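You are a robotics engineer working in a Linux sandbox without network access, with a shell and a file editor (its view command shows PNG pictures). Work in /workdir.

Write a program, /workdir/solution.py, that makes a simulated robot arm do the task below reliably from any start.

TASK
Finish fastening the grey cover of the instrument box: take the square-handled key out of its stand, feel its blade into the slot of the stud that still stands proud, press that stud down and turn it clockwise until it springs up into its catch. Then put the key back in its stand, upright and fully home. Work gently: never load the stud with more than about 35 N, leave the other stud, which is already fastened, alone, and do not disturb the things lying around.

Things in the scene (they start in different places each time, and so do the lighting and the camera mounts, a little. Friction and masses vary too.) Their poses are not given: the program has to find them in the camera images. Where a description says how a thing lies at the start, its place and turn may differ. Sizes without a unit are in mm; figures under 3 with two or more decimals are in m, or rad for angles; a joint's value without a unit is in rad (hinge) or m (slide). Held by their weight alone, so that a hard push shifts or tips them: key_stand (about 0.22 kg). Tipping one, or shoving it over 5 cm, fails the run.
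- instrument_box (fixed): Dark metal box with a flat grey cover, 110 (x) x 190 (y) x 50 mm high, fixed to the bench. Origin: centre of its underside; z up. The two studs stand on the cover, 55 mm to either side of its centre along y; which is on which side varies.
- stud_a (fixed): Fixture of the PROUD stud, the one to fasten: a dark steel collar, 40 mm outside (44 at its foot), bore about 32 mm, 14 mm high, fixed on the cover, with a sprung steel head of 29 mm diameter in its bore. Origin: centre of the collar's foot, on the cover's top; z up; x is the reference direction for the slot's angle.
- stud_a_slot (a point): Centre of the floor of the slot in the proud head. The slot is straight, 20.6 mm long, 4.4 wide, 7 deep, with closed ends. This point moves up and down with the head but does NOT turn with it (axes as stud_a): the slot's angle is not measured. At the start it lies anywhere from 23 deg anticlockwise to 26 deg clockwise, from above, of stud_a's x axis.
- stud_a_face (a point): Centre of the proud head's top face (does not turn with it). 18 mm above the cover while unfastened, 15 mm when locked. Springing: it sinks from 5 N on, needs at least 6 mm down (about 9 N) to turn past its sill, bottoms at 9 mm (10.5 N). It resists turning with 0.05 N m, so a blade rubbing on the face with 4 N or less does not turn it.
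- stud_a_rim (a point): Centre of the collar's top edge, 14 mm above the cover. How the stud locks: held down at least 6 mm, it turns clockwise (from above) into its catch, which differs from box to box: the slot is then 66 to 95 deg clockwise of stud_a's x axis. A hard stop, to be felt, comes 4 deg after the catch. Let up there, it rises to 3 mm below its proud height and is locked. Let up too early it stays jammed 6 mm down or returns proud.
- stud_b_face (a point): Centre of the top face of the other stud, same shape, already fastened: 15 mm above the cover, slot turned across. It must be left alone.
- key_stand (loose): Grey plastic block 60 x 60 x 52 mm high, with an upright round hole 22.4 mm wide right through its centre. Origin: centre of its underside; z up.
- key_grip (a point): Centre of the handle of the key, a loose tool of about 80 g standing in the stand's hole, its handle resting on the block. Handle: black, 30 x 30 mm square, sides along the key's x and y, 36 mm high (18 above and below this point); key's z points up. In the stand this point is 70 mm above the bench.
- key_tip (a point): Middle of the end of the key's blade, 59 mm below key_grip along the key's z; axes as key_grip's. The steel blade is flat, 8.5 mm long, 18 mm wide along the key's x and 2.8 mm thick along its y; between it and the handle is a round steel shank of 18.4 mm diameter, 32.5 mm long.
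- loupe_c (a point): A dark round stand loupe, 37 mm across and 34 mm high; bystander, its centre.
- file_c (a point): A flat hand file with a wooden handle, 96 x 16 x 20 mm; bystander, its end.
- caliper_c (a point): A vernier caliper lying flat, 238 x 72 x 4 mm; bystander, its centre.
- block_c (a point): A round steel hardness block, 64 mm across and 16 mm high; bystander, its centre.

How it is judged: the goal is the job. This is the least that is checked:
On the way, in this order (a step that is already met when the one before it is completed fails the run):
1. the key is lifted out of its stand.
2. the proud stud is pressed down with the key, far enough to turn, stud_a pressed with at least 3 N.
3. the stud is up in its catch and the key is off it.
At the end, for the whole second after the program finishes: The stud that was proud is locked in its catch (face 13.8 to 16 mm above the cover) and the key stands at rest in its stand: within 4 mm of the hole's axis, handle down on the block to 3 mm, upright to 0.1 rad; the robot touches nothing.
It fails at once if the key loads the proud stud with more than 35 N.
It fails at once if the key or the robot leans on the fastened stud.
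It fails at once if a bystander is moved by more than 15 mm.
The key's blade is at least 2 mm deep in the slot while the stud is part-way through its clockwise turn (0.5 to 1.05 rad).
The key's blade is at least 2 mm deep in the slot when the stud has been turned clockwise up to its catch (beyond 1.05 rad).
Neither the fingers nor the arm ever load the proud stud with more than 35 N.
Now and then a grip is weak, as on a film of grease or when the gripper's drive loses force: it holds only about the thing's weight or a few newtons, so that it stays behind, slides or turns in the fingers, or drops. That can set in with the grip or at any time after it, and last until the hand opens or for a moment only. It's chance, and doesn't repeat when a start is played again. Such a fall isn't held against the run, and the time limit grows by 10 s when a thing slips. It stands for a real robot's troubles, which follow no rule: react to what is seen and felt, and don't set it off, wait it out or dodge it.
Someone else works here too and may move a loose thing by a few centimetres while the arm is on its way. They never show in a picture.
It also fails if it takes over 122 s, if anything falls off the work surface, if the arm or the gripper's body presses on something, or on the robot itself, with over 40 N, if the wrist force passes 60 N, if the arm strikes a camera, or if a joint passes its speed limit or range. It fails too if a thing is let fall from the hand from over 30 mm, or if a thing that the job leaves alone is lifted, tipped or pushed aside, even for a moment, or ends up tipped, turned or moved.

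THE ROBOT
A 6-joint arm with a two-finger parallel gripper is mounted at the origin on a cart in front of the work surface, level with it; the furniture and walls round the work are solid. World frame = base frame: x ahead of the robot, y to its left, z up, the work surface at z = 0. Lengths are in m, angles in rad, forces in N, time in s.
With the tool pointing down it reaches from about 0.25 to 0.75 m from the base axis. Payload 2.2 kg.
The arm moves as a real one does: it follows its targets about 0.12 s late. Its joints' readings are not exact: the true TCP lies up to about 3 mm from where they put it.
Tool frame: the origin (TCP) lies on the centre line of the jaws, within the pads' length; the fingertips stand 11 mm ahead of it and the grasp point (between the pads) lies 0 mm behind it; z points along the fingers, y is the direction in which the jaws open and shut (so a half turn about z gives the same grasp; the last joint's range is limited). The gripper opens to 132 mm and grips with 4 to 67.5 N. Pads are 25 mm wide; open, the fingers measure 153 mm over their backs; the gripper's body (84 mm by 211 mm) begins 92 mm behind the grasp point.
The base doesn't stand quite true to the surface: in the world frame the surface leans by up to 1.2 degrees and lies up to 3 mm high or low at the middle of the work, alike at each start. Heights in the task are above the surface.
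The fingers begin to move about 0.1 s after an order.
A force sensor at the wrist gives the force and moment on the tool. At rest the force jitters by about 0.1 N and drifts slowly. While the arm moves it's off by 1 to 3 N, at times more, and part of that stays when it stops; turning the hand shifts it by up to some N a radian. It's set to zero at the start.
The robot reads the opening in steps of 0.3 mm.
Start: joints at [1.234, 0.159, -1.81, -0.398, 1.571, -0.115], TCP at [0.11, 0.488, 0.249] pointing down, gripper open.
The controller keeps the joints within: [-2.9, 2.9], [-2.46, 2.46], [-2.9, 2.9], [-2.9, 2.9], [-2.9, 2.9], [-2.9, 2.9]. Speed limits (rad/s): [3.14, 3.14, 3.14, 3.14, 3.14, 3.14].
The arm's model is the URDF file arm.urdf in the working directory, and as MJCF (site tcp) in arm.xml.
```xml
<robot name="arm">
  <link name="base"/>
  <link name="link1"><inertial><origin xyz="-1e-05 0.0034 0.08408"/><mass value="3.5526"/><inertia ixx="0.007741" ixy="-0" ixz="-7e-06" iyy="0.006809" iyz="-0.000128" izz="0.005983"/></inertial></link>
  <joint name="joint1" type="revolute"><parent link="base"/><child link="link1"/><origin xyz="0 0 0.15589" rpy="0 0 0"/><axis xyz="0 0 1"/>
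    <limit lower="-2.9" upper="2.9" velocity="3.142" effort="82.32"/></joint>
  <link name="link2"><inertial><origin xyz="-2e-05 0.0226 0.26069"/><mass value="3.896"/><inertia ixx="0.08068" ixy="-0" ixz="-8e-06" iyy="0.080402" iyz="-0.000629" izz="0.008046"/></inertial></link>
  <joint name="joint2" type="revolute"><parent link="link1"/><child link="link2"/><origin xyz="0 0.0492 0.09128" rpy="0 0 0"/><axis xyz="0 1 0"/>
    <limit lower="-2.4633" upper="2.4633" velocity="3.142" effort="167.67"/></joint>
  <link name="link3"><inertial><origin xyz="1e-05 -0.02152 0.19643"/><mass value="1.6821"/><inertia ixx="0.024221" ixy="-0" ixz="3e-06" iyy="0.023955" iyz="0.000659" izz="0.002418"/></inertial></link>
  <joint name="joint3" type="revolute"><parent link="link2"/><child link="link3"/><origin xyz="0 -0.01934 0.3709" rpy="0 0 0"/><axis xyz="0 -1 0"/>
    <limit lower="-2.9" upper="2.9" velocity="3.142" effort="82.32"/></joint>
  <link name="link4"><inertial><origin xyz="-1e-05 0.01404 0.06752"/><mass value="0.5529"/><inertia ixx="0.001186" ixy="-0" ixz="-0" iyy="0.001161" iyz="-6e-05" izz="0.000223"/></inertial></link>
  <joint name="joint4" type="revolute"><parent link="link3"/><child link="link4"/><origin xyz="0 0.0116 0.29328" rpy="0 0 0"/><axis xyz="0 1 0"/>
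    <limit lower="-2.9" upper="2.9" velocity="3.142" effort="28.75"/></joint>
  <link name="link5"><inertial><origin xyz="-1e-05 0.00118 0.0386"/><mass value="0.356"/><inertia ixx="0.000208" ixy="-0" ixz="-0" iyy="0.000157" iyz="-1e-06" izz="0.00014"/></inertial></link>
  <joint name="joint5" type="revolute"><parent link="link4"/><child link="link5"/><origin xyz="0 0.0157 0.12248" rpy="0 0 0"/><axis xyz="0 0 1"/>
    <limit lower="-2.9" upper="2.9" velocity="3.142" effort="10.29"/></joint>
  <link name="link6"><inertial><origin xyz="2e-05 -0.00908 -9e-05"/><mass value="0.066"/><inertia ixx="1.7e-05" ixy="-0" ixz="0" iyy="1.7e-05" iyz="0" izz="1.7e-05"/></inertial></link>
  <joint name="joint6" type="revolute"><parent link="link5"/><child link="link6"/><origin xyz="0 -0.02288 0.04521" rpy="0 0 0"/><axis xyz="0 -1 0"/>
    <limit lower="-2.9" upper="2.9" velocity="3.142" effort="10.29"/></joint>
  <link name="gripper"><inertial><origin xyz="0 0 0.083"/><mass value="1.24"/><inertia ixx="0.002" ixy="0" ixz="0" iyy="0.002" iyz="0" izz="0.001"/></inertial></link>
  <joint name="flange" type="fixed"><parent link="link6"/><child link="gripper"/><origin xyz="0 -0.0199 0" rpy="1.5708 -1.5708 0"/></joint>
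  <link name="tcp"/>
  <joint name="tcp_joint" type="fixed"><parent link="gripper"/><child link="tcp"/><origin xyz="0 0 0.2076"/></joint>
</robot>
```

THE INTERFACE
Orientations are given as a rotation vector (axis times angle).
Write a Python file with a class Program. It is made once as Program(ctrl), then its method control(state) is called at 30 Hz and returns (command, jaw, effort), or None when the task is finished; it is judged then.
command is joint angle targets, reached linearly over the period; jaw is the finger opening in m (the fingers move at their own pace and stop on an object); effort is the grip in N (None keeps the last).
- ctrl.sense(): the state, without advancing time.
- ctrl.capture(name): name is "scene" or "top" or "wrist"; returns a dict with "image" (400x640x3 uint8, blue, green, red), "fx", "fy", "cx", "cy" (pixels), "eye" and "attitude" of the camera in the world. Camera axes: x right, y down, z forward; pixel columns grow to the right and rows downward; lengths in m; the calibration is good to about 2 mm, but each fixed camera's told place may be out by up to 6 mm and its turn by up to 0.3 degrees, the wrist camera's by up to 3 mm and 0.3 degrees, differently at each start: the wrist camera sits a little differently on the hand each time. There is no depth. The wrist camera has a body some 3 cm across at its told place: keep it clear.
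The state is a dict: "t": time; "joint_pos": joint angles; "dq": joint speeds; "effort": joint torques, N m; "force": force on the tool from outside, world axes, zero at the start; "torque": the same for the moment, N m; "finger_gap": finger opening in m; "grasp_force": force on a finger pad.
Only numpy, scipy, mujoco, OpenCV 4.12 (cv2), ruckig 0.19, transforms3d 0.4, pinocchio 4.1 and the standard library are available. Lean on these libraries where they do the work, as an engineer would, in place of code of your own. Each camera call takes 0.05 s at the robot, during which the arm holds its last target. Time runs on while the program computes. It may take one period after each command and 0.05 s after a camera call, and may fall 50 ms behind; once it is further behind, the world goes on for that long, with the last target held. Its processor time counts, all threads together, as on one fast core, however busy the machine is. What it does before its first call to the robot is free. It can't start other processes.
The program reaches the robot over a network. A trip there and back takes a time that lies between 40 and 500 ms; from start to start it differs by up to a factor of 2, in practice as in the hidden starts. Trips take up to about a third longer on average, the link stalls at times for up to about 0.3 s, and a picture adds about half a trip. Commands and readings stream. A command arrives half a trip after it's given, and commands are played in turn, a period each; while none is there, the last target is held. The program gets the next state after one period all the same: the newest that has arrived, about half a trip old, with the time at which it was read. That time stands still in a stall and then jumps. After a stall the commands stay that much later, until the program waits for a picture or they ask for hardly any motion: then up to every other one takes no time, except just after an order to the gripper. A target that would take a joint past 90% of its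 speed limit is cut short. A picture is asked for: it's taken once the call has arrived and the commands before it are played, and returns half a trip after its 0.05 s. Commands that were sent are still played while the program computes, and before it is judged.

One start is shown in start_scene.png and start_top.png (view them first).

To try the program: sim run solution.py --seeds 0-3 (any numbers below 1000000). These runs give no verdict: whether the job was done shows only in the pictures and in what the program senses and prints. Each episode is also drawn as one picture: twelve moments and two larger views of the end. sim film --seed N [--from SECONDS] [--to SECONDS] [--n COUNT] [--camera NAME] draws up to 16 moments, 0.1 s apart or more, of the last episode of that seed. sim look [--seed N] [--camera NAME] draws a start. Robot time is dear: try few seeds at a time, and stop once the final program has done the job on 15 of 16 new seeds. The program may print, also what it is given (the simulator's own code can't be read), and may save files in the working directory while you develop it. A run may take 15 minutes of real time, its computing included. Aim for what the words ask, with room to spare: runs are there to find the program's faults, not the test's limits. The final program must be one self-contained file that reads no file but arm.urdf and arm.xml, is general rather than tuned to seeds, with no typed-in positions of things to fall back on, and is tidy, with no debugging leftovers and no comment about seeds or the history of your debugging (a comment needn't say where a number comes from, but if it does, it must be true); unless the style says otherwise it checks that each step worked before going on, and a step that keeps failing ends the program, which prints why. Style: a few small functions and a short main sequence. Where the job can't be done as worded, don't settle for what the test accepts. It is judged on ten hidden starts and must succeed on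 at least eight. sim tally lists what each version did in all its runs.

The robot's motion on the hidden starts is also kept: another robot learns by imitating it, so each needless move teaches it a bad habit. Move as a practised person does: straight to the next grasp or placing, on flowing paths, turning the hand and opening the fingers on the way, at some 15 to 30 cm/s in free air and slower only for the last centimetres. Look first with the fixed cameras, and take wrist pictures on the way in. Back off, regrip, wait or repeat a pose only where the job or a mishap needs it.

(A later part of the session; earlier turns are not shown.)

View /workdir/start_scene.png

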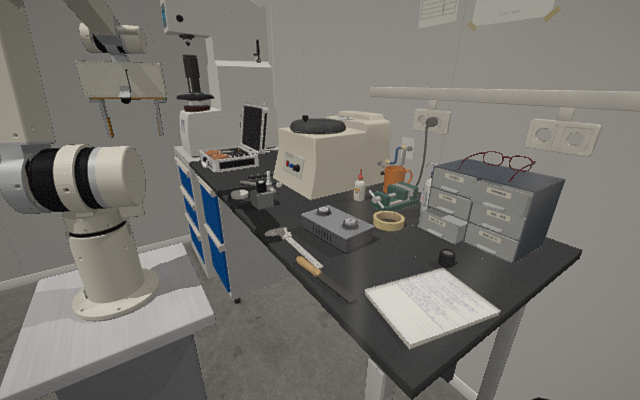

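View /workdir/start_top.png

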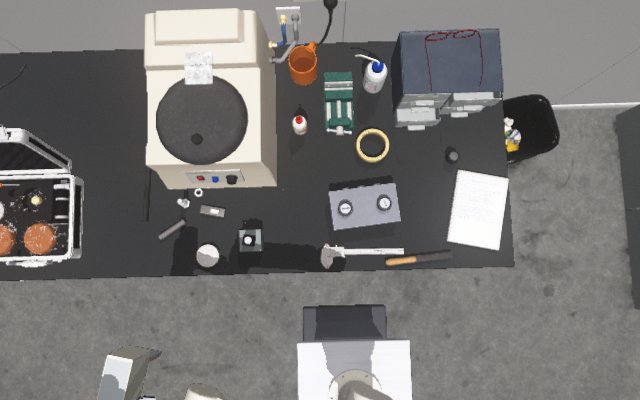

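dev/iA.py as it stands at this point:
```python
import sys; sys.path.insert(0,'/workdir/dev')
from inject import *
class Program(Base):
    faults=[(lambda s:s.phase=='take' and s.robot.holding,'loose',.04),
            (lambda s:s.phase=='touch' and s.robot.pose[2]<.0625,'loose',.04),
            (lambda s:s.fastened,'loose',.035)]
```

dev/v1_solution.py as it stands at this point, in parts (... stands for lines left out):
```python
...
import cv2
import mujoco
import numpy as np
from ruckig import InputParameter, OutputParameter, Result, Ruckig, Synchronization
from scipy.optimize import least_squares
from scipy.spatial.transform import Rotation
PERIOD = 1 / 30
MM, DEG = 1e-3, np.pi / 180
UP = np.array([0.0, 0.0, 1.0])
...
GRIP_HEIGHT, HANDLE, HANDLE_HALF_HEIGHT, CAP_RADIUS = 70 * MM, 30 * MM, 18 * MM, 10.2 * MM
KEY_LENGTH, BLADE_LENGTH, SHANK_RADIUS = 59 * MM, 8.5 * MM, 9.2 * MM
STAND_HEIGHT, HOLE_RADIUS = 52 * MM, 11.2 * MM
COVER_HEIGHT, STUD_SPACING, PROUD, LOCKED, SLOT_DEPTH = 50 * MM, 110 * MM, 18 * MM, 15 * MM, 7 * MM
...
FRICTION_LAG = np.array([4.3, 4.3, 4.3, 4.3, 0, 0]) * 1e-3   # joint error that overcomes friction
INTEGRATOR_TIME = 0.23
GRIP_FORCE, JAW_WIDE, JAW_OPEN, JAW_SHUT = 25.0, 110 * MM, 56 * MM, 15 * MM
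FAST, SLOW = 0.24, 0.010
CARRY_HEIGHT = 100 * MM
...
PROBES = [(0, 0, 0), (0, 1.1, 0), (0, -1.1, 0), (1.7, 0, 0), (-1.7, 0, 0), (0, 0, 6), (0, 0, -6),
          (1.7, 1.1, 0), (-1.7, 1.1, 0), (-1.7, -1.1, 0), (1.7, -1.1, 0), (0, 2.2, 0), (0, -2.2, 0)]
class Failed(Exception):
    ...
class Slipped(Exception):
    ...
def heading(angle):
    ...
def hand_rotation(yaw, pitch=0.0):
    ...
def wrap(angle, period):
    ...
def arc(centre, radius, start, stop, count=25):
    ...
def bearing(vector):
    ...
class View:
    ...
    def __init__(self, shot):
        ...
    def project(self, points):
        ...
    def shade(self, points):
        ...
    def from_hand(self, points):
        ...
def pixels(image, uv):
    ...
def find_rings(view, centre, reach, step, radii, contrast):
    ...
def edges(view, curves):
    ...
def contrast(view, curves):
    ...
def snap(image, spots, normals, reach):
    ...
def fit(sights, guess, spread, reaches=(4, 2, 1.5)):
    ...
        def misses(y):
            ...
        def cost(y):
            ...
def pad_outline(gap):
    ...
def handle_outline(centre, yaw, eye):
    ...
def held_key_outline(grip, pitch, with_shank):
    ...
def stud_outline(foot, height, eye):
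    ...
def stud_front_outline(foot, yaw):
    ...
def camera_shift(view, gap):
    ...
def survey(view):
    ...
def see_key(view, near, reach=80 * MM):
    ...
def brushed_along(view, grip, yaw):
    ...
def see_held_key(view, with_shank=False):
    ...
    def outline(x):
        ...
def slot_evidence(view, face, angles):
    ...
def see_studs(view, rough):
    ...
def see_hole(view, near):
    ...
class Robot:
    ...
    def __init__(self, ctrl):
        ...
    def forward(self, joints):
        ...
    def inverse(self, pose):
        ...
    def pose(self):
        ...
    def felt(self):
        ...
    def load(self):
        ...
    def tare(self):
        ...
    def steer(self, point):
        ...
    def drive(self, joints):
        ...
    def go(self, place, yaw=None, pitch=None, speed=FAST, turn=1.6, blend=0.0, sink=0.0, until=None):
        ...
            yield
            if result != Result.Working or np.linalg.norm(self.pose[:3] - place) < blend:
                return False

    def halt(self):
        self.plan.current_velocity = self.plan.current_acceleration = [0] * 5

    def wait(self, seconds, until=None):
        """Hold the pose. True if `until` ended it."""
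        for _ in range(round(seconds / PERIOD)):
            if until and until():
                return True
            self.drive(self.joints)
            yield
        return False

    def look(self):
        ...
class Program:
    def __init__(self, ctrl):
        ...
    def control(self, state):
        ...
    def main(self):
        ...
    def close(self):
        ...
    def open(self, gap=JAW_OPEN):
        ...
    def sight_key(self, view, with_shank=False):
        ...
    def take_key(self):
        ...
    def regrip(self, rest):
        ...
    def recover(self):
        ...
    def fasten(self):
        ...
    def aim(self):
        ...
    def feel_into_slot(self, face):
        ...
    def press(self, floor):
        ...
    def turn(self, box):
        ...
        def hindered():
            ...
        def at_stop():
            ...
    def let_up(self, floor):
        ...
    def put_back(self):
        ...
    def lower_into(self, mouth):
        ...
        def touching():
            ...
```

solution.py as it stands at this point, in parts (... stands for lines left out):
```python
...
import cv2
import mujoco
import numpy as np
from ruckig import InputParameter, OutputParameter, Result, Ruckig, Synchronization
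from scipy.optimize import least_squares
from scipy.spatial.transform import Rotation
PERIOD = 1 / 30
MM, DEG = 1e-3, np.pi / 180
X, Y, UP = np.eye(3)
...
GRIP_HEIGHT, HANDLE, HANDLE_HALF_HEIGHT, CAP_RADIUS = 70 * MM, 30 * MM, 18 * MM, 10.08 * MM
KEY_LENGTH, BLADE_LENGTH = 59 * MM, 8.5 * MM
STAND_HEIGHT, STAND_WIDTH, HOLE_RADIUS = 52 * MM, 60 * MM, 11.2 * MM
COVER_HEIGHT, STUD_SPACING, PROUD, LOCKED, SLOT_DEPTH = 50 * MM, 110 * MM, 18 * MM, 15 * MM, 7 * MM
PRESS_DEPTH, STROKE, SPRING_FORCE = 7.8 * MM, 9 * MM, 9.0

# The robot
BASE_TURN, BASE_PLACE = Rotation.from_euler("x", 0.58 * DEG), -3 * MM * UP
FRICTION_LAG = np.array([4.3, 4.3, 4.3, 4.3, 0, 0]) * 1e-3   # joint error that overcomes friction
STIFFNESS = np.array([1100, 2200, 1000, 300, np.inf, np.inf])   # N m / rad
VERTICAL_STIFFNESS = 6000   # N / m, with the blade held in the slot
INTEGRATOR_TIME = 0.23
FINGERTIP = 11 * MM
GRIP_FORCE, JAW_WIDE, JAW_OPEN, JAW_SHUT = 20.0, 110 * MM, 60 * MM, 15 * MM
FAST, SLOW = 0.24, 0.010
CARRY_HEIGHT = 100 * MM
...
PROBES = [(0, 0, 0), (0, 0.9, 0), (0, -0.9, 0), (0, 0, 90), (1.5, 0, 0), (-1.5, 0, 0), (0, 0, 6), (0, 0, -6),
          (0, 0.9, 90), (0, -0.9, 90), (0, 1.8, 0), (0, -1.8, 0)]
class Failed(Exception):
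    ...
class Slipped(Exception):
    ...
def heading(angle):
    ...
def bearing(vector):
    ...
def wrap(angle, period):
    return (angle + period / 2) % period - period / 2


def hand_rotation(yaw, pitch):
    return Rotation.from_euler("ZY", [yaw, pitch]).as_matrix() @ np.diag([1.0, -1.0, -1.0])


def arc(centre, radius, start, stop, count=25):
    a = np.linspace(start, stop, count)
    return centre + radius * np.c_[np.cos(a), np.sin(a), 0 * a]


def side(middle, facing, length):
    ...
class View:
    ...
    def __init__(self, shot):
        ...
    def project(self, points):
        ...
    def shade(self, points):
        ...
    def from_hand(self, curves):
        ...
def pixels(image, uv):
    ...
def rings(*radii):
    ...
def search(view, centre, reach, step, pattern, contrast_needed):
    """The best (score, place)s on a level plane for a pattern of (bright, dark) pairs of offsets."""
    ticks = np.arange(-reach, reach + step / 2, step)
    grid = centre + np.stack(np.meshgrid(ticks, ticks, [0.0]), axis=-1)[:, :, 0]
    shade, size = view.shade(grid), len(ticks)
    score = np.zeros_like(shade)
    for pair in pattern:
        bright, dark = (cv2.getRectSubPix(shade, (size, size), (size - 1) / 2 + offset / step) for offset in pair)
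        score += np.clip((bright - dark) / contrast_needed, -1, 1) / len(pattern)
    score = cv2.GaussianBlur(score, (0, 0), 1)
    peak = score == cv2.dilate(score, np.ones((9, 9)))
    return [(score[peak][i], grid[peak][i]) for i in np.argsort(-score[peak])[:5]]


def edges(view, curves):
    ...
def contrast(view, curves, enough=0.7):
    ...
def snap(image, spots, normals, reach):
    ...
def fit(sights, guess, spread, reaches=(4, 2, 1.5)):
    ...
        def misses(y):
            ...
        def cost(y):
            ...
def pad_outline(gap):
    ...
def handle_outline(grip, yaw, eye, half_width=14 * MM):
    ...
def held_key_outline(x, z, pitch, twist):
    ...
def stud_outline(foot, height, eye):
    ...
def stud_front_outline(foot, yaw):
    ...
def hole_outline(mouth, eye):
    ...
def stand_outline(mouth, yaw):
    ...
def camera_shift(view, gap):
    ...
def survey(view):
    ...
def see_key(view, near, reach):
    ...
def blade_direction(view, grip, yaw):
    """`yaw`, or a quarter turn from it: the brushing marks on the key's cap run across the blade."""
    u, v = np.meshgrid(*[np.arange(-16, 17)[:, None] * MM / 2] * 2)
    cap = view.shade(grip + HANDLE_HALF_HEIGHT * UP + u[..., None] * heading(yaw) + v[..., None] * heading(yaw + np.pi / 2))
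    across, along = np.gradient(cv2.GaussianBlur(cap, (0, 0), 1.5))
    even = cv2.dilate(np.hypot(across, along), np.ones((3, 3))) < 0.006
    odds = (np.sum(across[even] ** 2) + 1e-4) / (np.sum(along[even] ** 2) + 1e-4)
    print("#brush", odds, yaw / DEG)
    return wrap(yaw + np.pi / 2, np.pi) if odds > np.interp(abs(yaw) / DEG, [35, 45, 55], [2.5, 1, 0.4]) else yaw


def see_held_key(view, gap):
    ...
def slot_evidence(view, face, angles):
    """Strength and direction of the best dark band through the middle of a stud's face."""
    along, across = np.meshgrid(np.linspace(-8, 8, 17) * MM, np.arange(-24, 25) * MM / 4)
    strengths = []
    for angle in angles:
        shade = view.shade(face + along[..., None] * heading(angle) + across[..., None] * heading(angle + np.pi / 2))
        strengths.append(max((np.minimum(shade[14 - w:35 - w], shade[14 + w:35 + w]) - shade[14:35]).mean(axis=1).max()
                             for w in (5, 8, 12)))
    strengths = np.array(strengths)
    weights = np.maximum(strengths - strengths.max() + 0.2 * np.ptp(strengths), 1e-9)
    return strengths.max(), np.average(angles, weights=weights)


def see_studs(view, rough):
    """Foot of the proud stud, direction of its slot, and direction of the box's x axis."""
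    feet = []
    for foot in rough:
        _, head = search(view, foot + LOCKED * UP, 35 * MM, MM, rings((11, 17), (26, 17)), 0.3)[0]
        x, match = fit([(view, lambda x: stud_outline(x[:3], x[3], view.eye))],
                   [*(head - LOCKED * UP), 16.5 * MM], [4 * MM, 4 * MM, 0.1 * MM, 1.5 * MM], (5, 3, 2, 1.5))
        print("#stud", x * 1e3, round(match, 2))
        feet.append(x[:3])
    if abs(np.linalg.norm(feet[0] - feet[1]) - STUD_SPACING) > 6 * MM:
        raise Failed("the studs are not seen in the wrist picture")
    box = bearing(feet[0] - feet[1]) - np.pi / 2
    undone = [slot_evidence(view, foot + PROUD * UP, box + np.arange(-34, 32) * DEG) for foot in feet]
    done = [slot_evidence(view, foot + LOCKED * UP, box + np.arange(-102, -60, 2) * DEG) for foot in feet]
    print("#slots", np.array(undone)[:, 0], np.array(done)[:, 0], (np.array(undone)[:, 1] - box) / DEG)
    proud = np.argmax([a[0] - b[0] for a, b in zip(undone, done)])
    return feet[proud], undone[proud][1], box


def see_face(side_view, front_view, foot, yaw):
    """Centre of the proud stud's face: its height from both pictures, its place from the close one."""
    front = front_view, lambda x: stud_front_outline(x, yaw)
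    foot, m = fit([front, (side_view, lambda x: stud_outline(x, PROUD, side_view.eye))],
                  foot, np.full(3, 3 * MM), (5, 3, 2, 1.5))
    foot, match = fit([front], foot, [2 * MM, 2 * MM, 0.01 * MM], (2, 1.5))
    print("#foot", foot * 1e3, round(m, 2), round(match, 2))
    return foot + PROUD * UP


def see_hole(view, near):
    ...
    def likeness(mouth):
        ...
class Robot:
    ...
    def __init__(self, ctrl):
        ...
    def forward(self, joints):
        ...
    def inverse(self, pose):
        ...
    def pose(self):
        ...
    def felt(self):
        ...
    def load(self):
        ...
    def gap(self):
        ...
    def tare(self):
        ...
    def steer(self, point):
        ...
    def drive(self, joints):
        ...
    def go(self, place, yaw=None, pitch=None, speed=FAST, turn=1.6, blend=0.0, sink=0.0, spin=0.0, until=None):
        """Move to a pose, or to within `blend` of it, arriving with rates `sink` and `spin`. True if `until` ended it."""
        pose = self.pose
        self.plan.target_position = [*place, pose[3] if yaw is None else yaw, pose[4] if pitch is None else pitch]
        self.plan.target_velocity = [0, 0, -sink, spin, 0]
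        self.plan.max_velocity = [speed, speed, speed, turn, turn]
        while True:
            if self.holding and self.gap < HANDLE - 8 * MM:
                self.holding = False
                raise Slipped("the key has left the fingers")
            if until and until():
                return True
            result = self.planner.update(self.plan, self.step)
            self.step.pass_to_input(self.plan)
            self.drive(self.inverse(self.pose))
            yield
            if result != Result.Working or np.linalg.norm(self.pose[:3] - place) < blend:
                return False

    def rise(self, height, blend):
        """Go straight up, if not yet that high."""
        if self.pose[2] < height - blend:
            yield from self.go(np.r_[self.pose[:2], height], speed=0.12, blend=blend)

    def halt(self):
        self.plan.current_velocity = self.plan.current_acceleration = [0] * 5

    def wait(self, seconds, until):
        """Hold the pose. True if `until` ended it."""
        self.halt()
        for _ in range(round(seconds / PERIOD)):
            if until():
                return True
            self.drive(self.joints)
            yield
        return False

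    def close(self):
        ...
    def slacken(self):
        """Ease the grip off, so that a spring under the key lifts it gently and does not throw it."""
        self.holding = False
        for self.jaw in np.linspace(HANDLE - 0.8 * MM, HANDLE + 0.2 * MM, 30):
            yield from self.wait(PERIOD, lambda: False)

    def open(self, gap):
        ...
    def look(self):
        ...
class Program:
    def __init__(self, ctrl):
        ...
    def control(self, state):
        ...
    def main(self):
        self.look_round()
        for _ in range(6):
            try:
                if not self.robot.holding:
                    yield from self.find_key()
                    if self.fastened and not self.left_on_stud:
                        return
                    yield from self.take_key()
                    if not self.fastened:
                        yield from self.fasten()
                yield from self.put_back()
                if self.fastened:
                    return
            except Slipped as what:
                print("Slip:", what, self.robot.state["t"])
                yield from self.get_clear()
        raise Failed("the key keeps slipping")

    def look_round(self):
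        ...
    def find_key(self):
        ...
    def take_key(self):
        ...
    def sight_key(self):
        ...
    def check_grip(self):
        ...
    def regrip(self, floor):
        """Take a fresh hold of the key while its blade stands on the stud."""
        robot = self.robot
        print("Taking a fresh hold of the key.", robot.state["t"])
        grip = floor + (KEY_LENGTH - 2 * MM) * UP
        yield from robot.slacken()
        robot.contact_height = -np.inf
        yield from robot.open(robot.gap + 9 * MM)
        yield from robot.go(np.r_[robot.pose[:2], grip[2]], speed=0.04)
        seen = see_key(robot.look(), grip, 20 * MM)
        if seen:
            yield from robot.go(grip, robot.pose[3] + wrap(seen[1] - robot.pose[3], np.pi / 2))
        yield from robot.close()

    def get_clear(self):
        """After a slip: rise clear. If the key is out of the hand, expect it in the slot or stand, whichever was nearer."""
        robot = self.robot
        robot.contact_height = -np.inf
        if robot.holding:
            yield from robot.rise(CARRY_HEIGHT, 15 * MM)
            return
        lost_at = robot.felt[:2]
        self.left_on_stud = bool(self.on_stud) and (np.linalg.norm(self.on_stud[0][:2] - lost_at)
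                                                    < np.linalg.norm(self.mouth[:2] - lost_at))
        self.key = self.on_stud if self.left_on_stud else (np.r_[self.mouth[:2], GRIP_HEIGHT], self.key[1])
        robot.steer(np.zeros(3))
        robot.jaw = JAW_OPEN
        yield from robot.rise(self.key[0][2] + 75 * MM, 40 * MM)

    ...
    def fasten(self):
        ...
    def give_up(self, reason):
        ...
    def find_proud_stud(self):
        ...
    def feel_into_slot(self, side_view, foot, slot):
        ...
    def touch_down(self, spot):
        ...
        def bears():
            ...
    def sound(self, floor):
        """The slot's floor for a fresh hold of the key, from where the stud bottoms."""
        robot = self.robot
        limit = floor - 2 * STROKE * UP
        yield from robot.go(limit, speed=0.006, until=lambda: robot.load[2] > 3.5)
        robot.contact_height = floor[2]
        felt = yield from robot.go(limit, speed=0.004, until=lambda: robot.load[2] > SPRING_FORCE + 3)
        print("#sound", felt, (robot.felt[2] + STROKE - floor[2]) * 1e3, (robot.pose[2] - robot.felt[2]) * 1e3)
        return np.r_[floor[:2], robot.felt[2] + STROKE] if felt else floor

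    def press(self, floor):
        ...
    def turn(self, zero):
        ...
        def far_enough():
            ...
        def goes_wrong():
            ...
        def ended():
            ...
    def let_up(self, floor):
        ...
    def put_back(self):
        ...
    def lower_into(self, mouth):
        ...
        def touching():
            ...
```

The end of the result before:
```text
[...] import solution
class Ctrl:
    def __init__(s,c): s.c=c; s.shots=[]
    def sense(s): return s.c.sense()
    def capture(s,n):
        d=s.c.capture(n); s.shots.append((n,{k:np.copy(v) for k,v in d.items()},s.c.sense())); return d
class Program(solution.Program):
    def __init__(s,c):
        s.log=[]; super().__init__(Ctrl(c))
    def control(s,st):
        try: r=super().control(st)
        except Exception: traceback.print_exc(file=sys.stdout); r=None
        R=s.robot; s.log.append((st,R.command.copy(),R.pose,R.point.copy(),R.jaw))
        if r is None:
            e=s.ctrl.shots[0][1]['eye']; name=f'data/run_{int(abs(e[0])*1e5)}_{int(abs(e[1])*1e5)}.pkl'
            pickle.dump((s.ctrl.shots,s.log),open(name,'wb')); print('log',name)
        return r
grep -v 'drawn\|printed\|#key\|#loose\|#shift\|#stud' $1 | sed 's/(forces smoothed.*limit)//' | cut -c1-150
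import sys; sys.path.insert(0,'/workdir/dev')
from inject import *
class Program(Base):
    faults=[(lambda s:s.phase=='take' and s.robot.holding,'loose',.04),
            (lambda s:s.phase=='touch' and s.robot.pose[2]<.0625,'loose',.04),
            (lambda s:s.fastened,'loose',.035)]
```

```bash
cd /workdir && sed -n '798,$p' solution.py; cat dev/inject.py dev/iB.py dev/iC.py dev/iE.py; sim tally
```

```text
        yield from robot.go(home, speed=0.015, until=lambda: touching() or robot.felt[2] < mouth[2] - BLADE_LENGTH - MM)
        if touching():
            print("#rim", (robot.felt[:3] - mouth) * 1e3)
            robot.halt()
            yield from robot.go(mouth + 20 * MM * UP, speed=0.05, blend=8 * MM)
            return False
        yield from robot.go(home + 3 * MM * UP, speed=0.05, sink=SLOW, until=lambda: robot.load[2] > 5)
        yield from robot.go(home - 1.5 * MM * UP, speed=SLOW, until=touching)
        hit = yield from robot.wait(0.5, touching)
        print("#home", hit, (robot.felt[:3] - home) * 1e3)
        return True
import sys; sys.path.insert(0,'/workdir/dev')
import logged, solution; from solution import *
class Base(logged.Program):
    faults=[]   # (trigger(program), kind)
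    def __init__(s,c):
        s.todo=list(s.faults); s.fault=None; s.phase=None; super().__init__(c)
    def touch_down(s,*a): s.phase='touch'; return super().touch_down(*a)
    def press(s,*a): s.phase='press'; return super().press(*a)
    def turn(s,*a): s.phase='turn'; return super().turn(*a)
    def let_up(s,*a): s.phase='letup'; return super().let_up(*a)
    def find_key(s,*a): s.phase="find"; return super().find_key(*a)
    def take_key(s,*a): s.phase='take'; return super().take_key(*a)
    def find_proud_stud(s,*a): s.phase='carry'; return super().find_proud_stud(*a)
    def put_back(s,*a): s.phase='back'; return super().put_back(*a)
    def lower_into(s,*a): s.phase='lower'; return super().lower_into(*a)
    def control(s,st):
        r=super().control(st)
        if r is None: return r
        q,jaw,eff=r; R=s.robot; z=R.pose[2]+R.point[2]
        if s.fault and (jaw>.032 or z>s.z0+s.span): print('  <fault over>',st['t']); s.fault=None
        if not s.fault and s.todo and jaw<.02 and s.todo[0][0](s):
            _,s.fault,s.span=s.todo.pop(0); s.z0=z; print('  <fault>',s.fault,s.phase,st['t'])
        if s.fault=='loose': jaw=.0308
        if s.fault=='weak': eff=4
        return q,jaw,eff
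import sys; sys.path.insert(0,'/workdir/dev')
from inject import *
class Program(Base):
    faults=[(lambda s:s.phase=='take','weak',.04),
            (lambda s:s.phase=='press','weak',.04),
            (lambda s:s.phase=='turn' and s.robot.pose[3]<-55*DEG,'loose',.04)]
    def look_round(s):
        super().look_round(); s.key=(s.key[0]+[.03,-.025,0],s.key[1])
    def put_back(s):
        s.mouth=s.mouth+[.03,.025,0]; return super().put_back()
import sys; sys.path.insert(0,'/workdir/dev')
from inject import *
real=solution.blade_direction
solution.blade_direction=lambda v,g,y: wrap(real(v,g,y)+np.pi/2,np.pi) if not Program.once.append(1) and len(Program.once)==1 else y
class Program(Base):
    once=[]
    faults=[(lambda s:s.phase=='take' and s.robot.holding,'loose',.016)]
import sys; sys.path.insert(0,'/workdir/dev')
from inject import *
class Program(Base):
    n=0
    def press(s,*a):
        ok=yield from super().press(*a); s.n+=1
        return ok and s.n>1
version 1, dev/snap.py: 2 runs, on seeds 0-1; peak wrist force 0 N, highest fall 0 mm, largest shift of a thing to be left alone 0 mm
version 2, dev/explore.py: 3 runs, on seeds 2-4; peak wrist force 2 N, highest fall 0 mm, largest shift of a thing to be left alone 0 mm
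version 3, dev/explore2.py: 3 runs, on seeds 5-7; peak wrist force 60 N, highest fall 0 mm, largest shift of a thing to be left alone 0 mm
version 4, dev/ident.py: 1 runs, on seeds 8; peak wrist force 1 N, highest fall 0 mm, largest shift of a thing to be left alone 0 mm
version 5, dev/logged.py: 22 runs, on seeds 0-6,106,112,131,154,200-209; peak wrist force 23 N, highest fall 0 mm, largest shift of a thing to be left alone 0 mm
version 6, dev/drop.py: 4 runs, on seeds 9-12; peak wrist force 2 N, highest fall 67 mm, largest shift of a thing to be left alone 7 mm
version 7, dev/iA.py: 3 runs, on seeds 210; peak wrist force 28 N, highest fall 2 mm, largest shift of a thing to be left alone 0 mm
version 8, dev/iB.py: 4 runs, on seeds 211-213; peak wrist force 26 N, highest fall 4 mm, largest shift of a thing to be left alone 0 mm
version 9, dev/iC.py: 1 runs, on seeds 211; peak wrist force 10 N, highest fall 0 mm, largest shift of a thing to be left alone 0 mm
version 10, dev/iE.py: 1 runs, on seeds 212; peak wrist force 24 N, highest fall 0 mm, largest shift of a thing to be left alone 0 mm
The program as it stands hasn't run.
```

```bash
cd /workdir && cp solution.py dev/v8_debug.py && python3 - <<'EOF'
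import re
s=open('solution.py').read()
def rep(a,b):
    global s
    assert s.count(a)==1,(a,s.count(a))
    s=s.replace(a,b)
s=''.join(l for l in s.splitlines(True) if not l.lstrip().startswith('print("#'))
rep('print("Slip:", what, self.robot.state["t"])','print("Slip:", what)')
rep('print("Taking a fresh hold of the key.", robot.state["t"])','print("Taking a fresh hold of the key.")')
rep('''        x, match = fit([(view, lambda x: stud_outline(x[:3], x[3], view.eye))],
                   [*(head''','''        x, _ = fit([(view, lambda x: stud_outline(x[:3], x[3], view.eye))],
                   [*(head''')
rep('''    foot, m = fit([front, (side_view''','''    foot, _ = fit([front, (side_view''')
rep('''    foot, match = fit([front], foot''','''    foot, _ = fit([front], foot''')
rep('hit = yield from robot.wait(0.5, touching)','yield from robot.wait(0.5, touching)')
rep('''    u, v = np.meshgrid(*[np.arange(-16, 17)[:, None] * MM / 2] * 2)
    cap = view.shade(grip + HANDLE_HALF_HEIGHT * UP + u[..., None] * heading(yaw) + v[..., None] * heading(yaw + np.pi / 2))
''','''    ticks = np.arange(-16, 17) * MM / 2
    cap = view.shade(patch(grip + HANDLE_HALF_HEIGHT * UP, yaw, ticks, ticks))
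''')
rep('''    along, across = np.meshgrid(np.linspace(-8, 8, 17) * MM, np.arange(-24, 25) * MM / 4)
''','')
rep('''        shade = view.shade(face + along[..., None] * heading(angle) + across[..., None] * heading(angle + np.pi / 2))
''','''        shade = view.shade(patch(face, angle, np.arange(-8, 9) * MM, np.arange(-24, 25) * MM / 4))
''')
rep('''    grid = centre + np.stack(np.meshgrid(ticks, ticks, [0.0]), axis=-1)[:, :, 0]
''','''    grid = patch(centre, 0, ticks, ticks)
''')
rep('''def arc(centre,''','''def patch(centre, angle, along, across):
    """A level grid of points: its columns step along `angle`, its rows across it."""
    return centre + along[None, :, None] * heading(angle) + across[:, None, None] * heading(angle + np.pi / 2)


def arc(centre,''')
rep('''        if np.linalg.norm(self.robot.point - KEY_LENGTH * UP) > 11 * MM or abs(self.key_pitch) > 2.5 * DEG \\
                or self.robot.gap > HANDLE + 3 * MM:
''','''        slid = np.linalg.norm(self.robot.point - KEY_LENGTH * UP)
        if slid > 11 * MM or abs(self.key_pitch) > 2.5 * DEG or self.robot.gap > HANDLE + 3 * MM:
''')
rep('''    def wait(self, seconds, until):
        """Hold the pose. True if `until` ended it."""
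        self.halt()
        for _ in range(round(seconds / PERIOD)):
            if until():''','''    def wait(self, seconds, until=None):
        """Hold the pose. True if `until` ended it."""
        self.halt()
        for _ in range(round(seconds / PERIOD)):
            if until and until():''')
rep('''        for self.jaw in np.linspace(HANDLE - 0.8 * MM, HANDLE + 0.2 * MM, 30):
            yield from self.wait(PERIOD, lambda: False)
''','''        for jaw in np.linspace(HANDLE - 0.8 * MM, HANDLE + 0.2 * MM, 30):
            self.jaw = jaw
            yield from self.wait(PERIOD)
''')
rep('''        felt = yield from robot.go(limit, speed=0.004, until=lambda: robot.load[2] > SPRING_FORCE + 3)
        return np.r_[floor[:2], robot.felt[2] + STROKE] if felt else floor
''','''        if (yield from robot.go(limit, speed=0.0025, until=lambda: robot.load[2] > SPRING_FORCE + 3)):
            floor = np.r_[floor[:2], robot.felt[2] + STROKE]
            robot.halt()
            yield from robot.go(robot.pose[:3] + 1.5 * MM * UP, speed=SLOW)
        return floor
''')
rep('''BASE_TURN, BASE_PLACE = Rotation.from_euler("x", 0.58 * DEG), -3 * MM * UP
''','''BASE_TURN, BASE_PLACE = Rotation.from_euler("x", 0.58 * DEG), -3 * MM * UP   # how the base stands to the bench
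''')
rep('''"""Move to a pose, or to within `blend` of it, arriving with rates `sink` and `spin`. True if `until` ended it."""''',
 '''"""Move to within `blend` of a pose, arriving at the rates `sink` and `spin`. True if `until` ended it."""''')
rep('''"""After a slip: rise clear. If the key is out of the hand, expect it in the slot or stand, whichever was nearer."""''',
 '''"""Rise clear after a slip. A key that has left the hand is expected in the nearer of slot and stand."""''')
open('solution.py','w').write(s)
EOF
awk 'length>120{print FILENAME": "FNR": "length}' solution.py; grep -n 'print(' solution.py; python3 -m pyflakes solution.py 2>&1 | head; diff dev/v8_debug.py solution.py | grep -c .
sim run dev/iA.py --seeds 214 > a.txt 2>&1; cat a.txt; sim run dev/iE.py --seeds 215 > b.txt 2>&1; cat b.txt
```

```text
515:            print("Done: the stud is locked and the key is in its stand.")
518:            print("Stopped:", reason)
537:                print("Slip:", what)
596:        print("Taking a fresh hold of the key.")
119
seed 214: ran (51.23 s, 0.28 s of it while the program computed)
  peaks (forces smoothed over 0.04 s; joint_speed as a share of its limit): {'wrist_N': 35.1, 'joint_speed': 0.25}
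  printed:
      <fault> loose take 4.9333
      <fault over> 5.4083
    Slip: the key has left the fingers
      <fault> loose touch 15.9917
    Taking a fresh hold of the key.
      <fault over> 18.8333
    Taking a fresh hold of the key.
      <fault> loose letup 44.1417
    Slip: the key is not seen between the fingers
    Slip: the key is not seen between the fingers
    Slip: the key is not seen between the fingers
    Slip: the key is not seen between the fingers
    Slip: the key is not seen between the fingers
    Stopped: the key keeps slipping
    log data/run_38799_9778.pkl
seed 214 drawn, picture: /workdir/pics/film_45_214.png
1 run
seed 215: ran (29.52 s, 0.56 s of it while the program computed)
  peaks (forces smoothed over 0.04 s; joint_speed as a share of its limit): {'wrist_N': 8.49, 'joint_speed': 0.67}
  printed:
    Taking a fresh hold of the key.
    Slip: the key is not seen between the fingers
    Slip: the key is not seen between the fingers
    Slip: the key is not seen between the fingers
    Slip: the key is not seen between the fingers
    Slip: the key is not seen between the fingers
    Slip: the key is not seen between the fingers
    Stopped: the key keeps slipping
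    log data/run_39309_7500.pkl
seed 215 drawn, picture: /workdir/pics/film_46_215.png
1 run
```

View /workdir/pics/film_46_215.png

View /workdir/pics/film_45_214.png

```bash
cd /workdir && cat dev/pl.py dev/replay.py dev/pr.py
```

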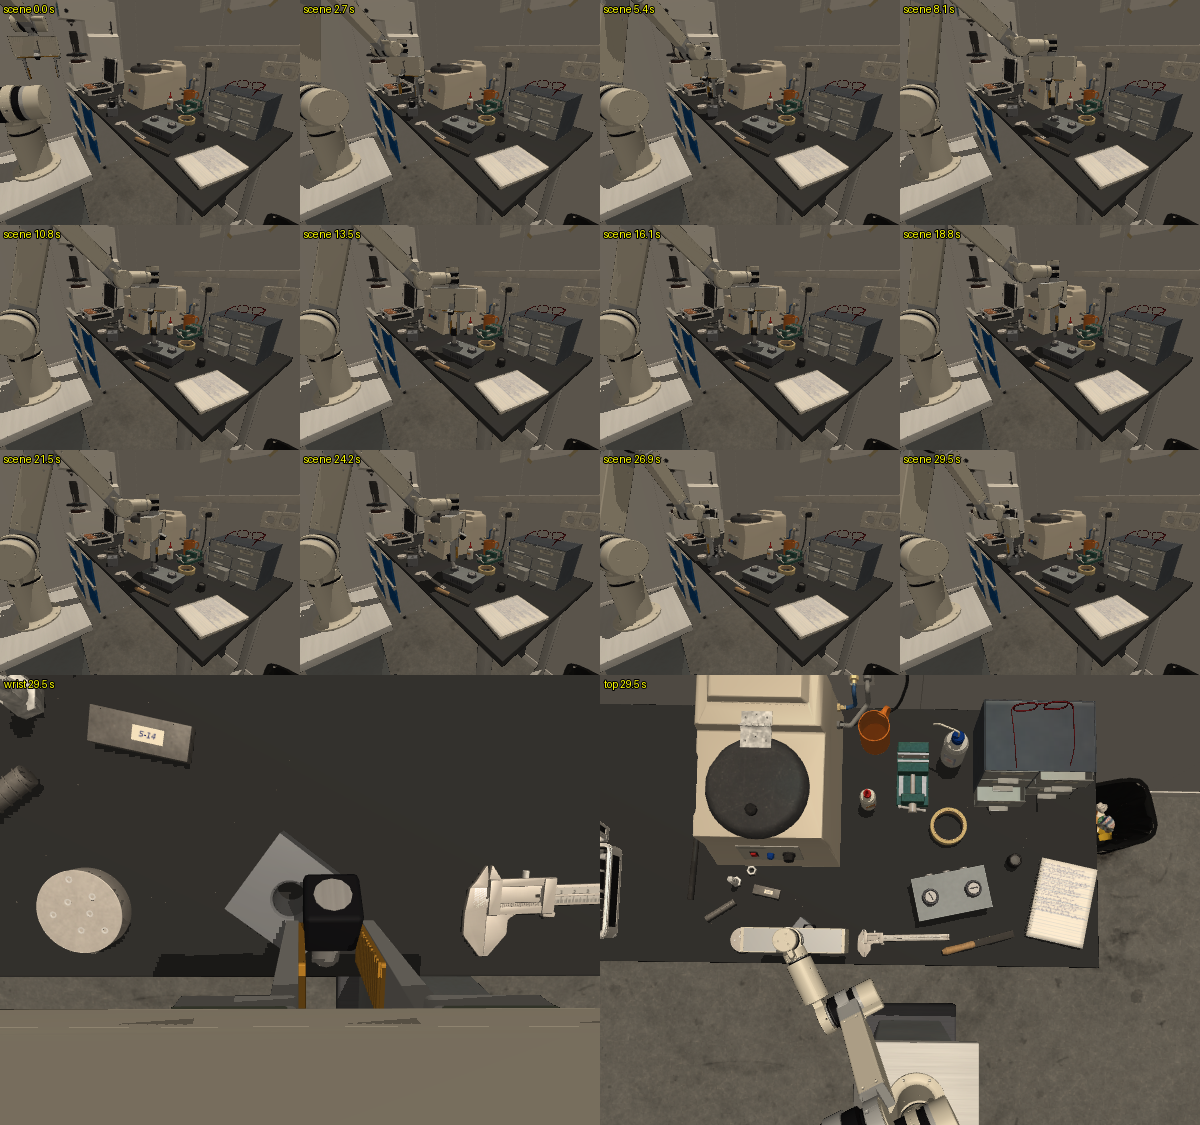

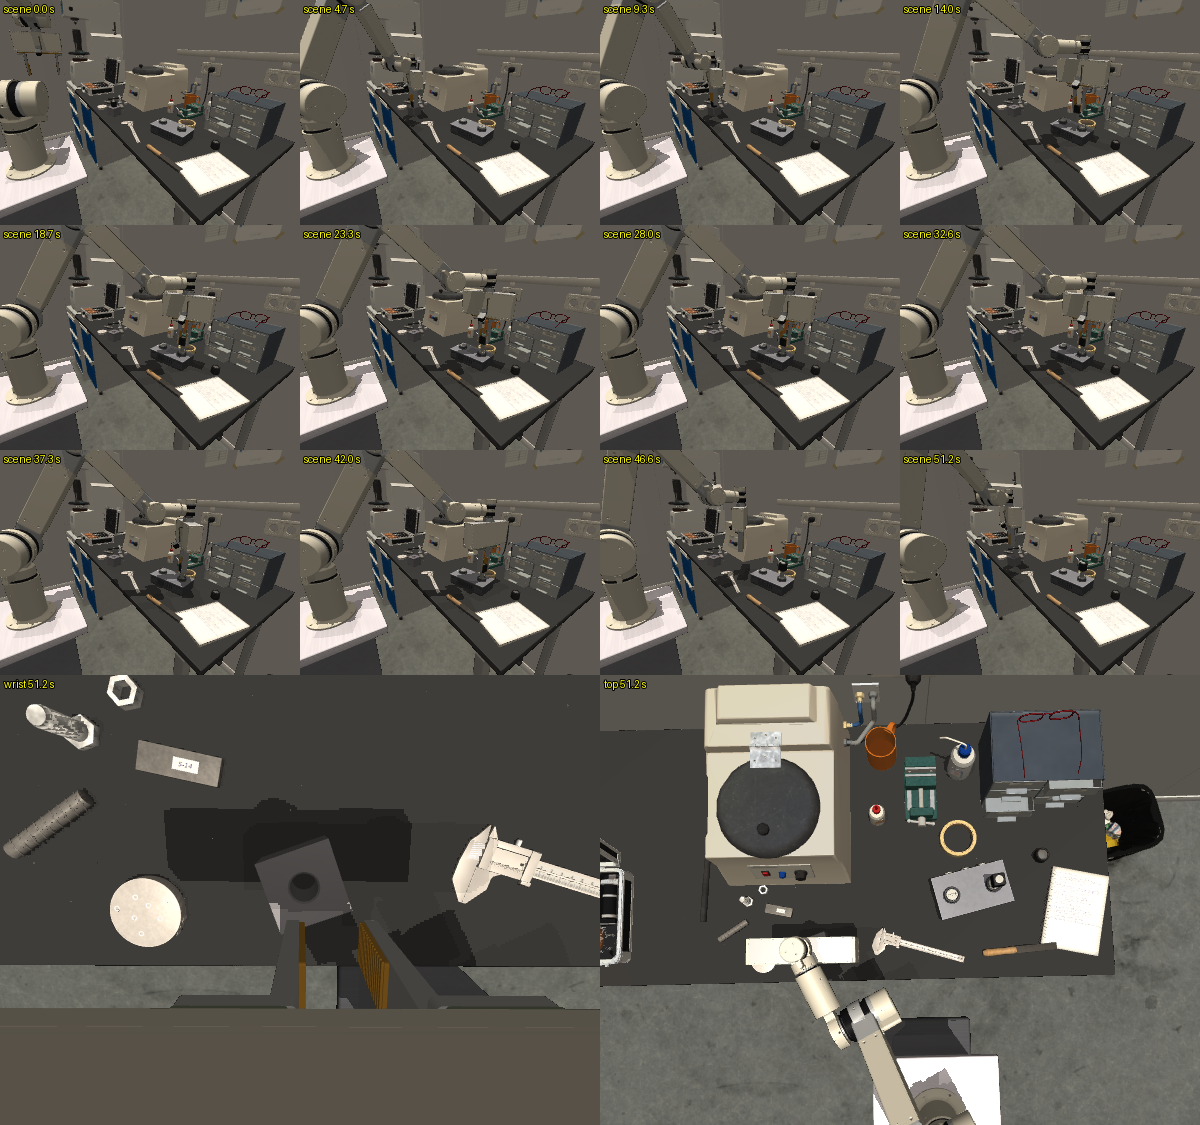

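```text
import sys; sys.path.insert(0,'dev')
from lib import *; import pickle
arm=Arm(); sh,log=pickle.load(open(sys.argv[1],'rb'))
if len(sys.argv)>2: log=[l for l in log if float(sys.argv[2])<l[0]['t']<float(sys.argv[3])]
t=[l[0]['t'] for l in log]; P=[];Y=[]
for l in log:
    p,R=arm.fk(l[0]['joint_pos']); P.append(p+R@l[3]); Y.append(np.degrees(np.arctan2(R[1,0],R[0,0])))
P=np.array(P)*1e3; C=np.array([l[2] for l in log]); ref=C[np.argmin(C[:,2]),:2]*1e3
plot(t,[('F',[l[0]['force'] for l in log]),('Tz',[l[0]['torque'][2] for l in log]),('xy',np.clip(P[:,:2]-ref,-5,5)),('z',np.c_[P[:,2],C[:,2]*1e3]),('yaw',np.c_[Y,np.degrees(C[:,3])]),('gap,grip',[[l[0]['finger_gap']*1000,l[0]['grasp_force']] for l in log])],'data/p.png',H=200)
import sys; sys.path.insert(0,'dev'); sys.path.insert(0,'.')
import pickle,re,io,contextlib, numpy as np, cv2, lib
import solution as S
from solution import *
np.set_printoptions(precision=2,suppress=True,linewidth=170)
class Fake:
    def __init__(s,sh): s.sh=sh; s.i=1
    def sense(s): return s.sh[s.i][2]
    def capture(s,n): return s.sh[s.i][1]
def load(f):
    sh,log=pickle.load(open(f,'rb')); c=Fake(sh); r=Robot(c)
    def look(i):
        c.i=i; v=r.look(); v.image=sh[i][1]['image']; return v
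    r.camera_shift=camera_shift(look(1),sh[1][2]['finger_gap'])
    return sh,log,r,look
def logs(*outs): return [f for o in outs for f in re.findall(r'log (\S+)',open(o).read())]
quiet=lambda: contextlib.redirect_stdout(io.StringIO())
import sys; sys.path.insert(0,'dev')
from lib import *; import pickle
np.set_printoptions(precision=1,suppress=True,linewidth=220,floatmode='fixed')
arm=Arm(); sh,log=pickle.load(open(sys.argv[1],'rb'))
def grav(q):
    arm.d.qpos[:]=q; arm.d.qvel[:]=0; mujoco.mj_forward(arm.m,arm.d); return arm.d.qfrc_bias.copy()
log=[l for l in log if float(sys.argv[2])<l[0]['t']<float(sys.argv[3])]; q0=log[0][1]
for s,q,pose,pt,jaw in log[::int(sys.argv[4])]:
    p,R=arm.fk(s['joint_pos'])
    print(f"{s['t']:.2f}",pose[:3]*1e3,(p+R@pt)*1e3,'cmd',((q-q0)*1e3)[:4],'q',((s['joint_pos']-q0)*1e3)[:4],'tau',(s['effort']-grav(s['joint_pos']))[:4],s['force'])
```

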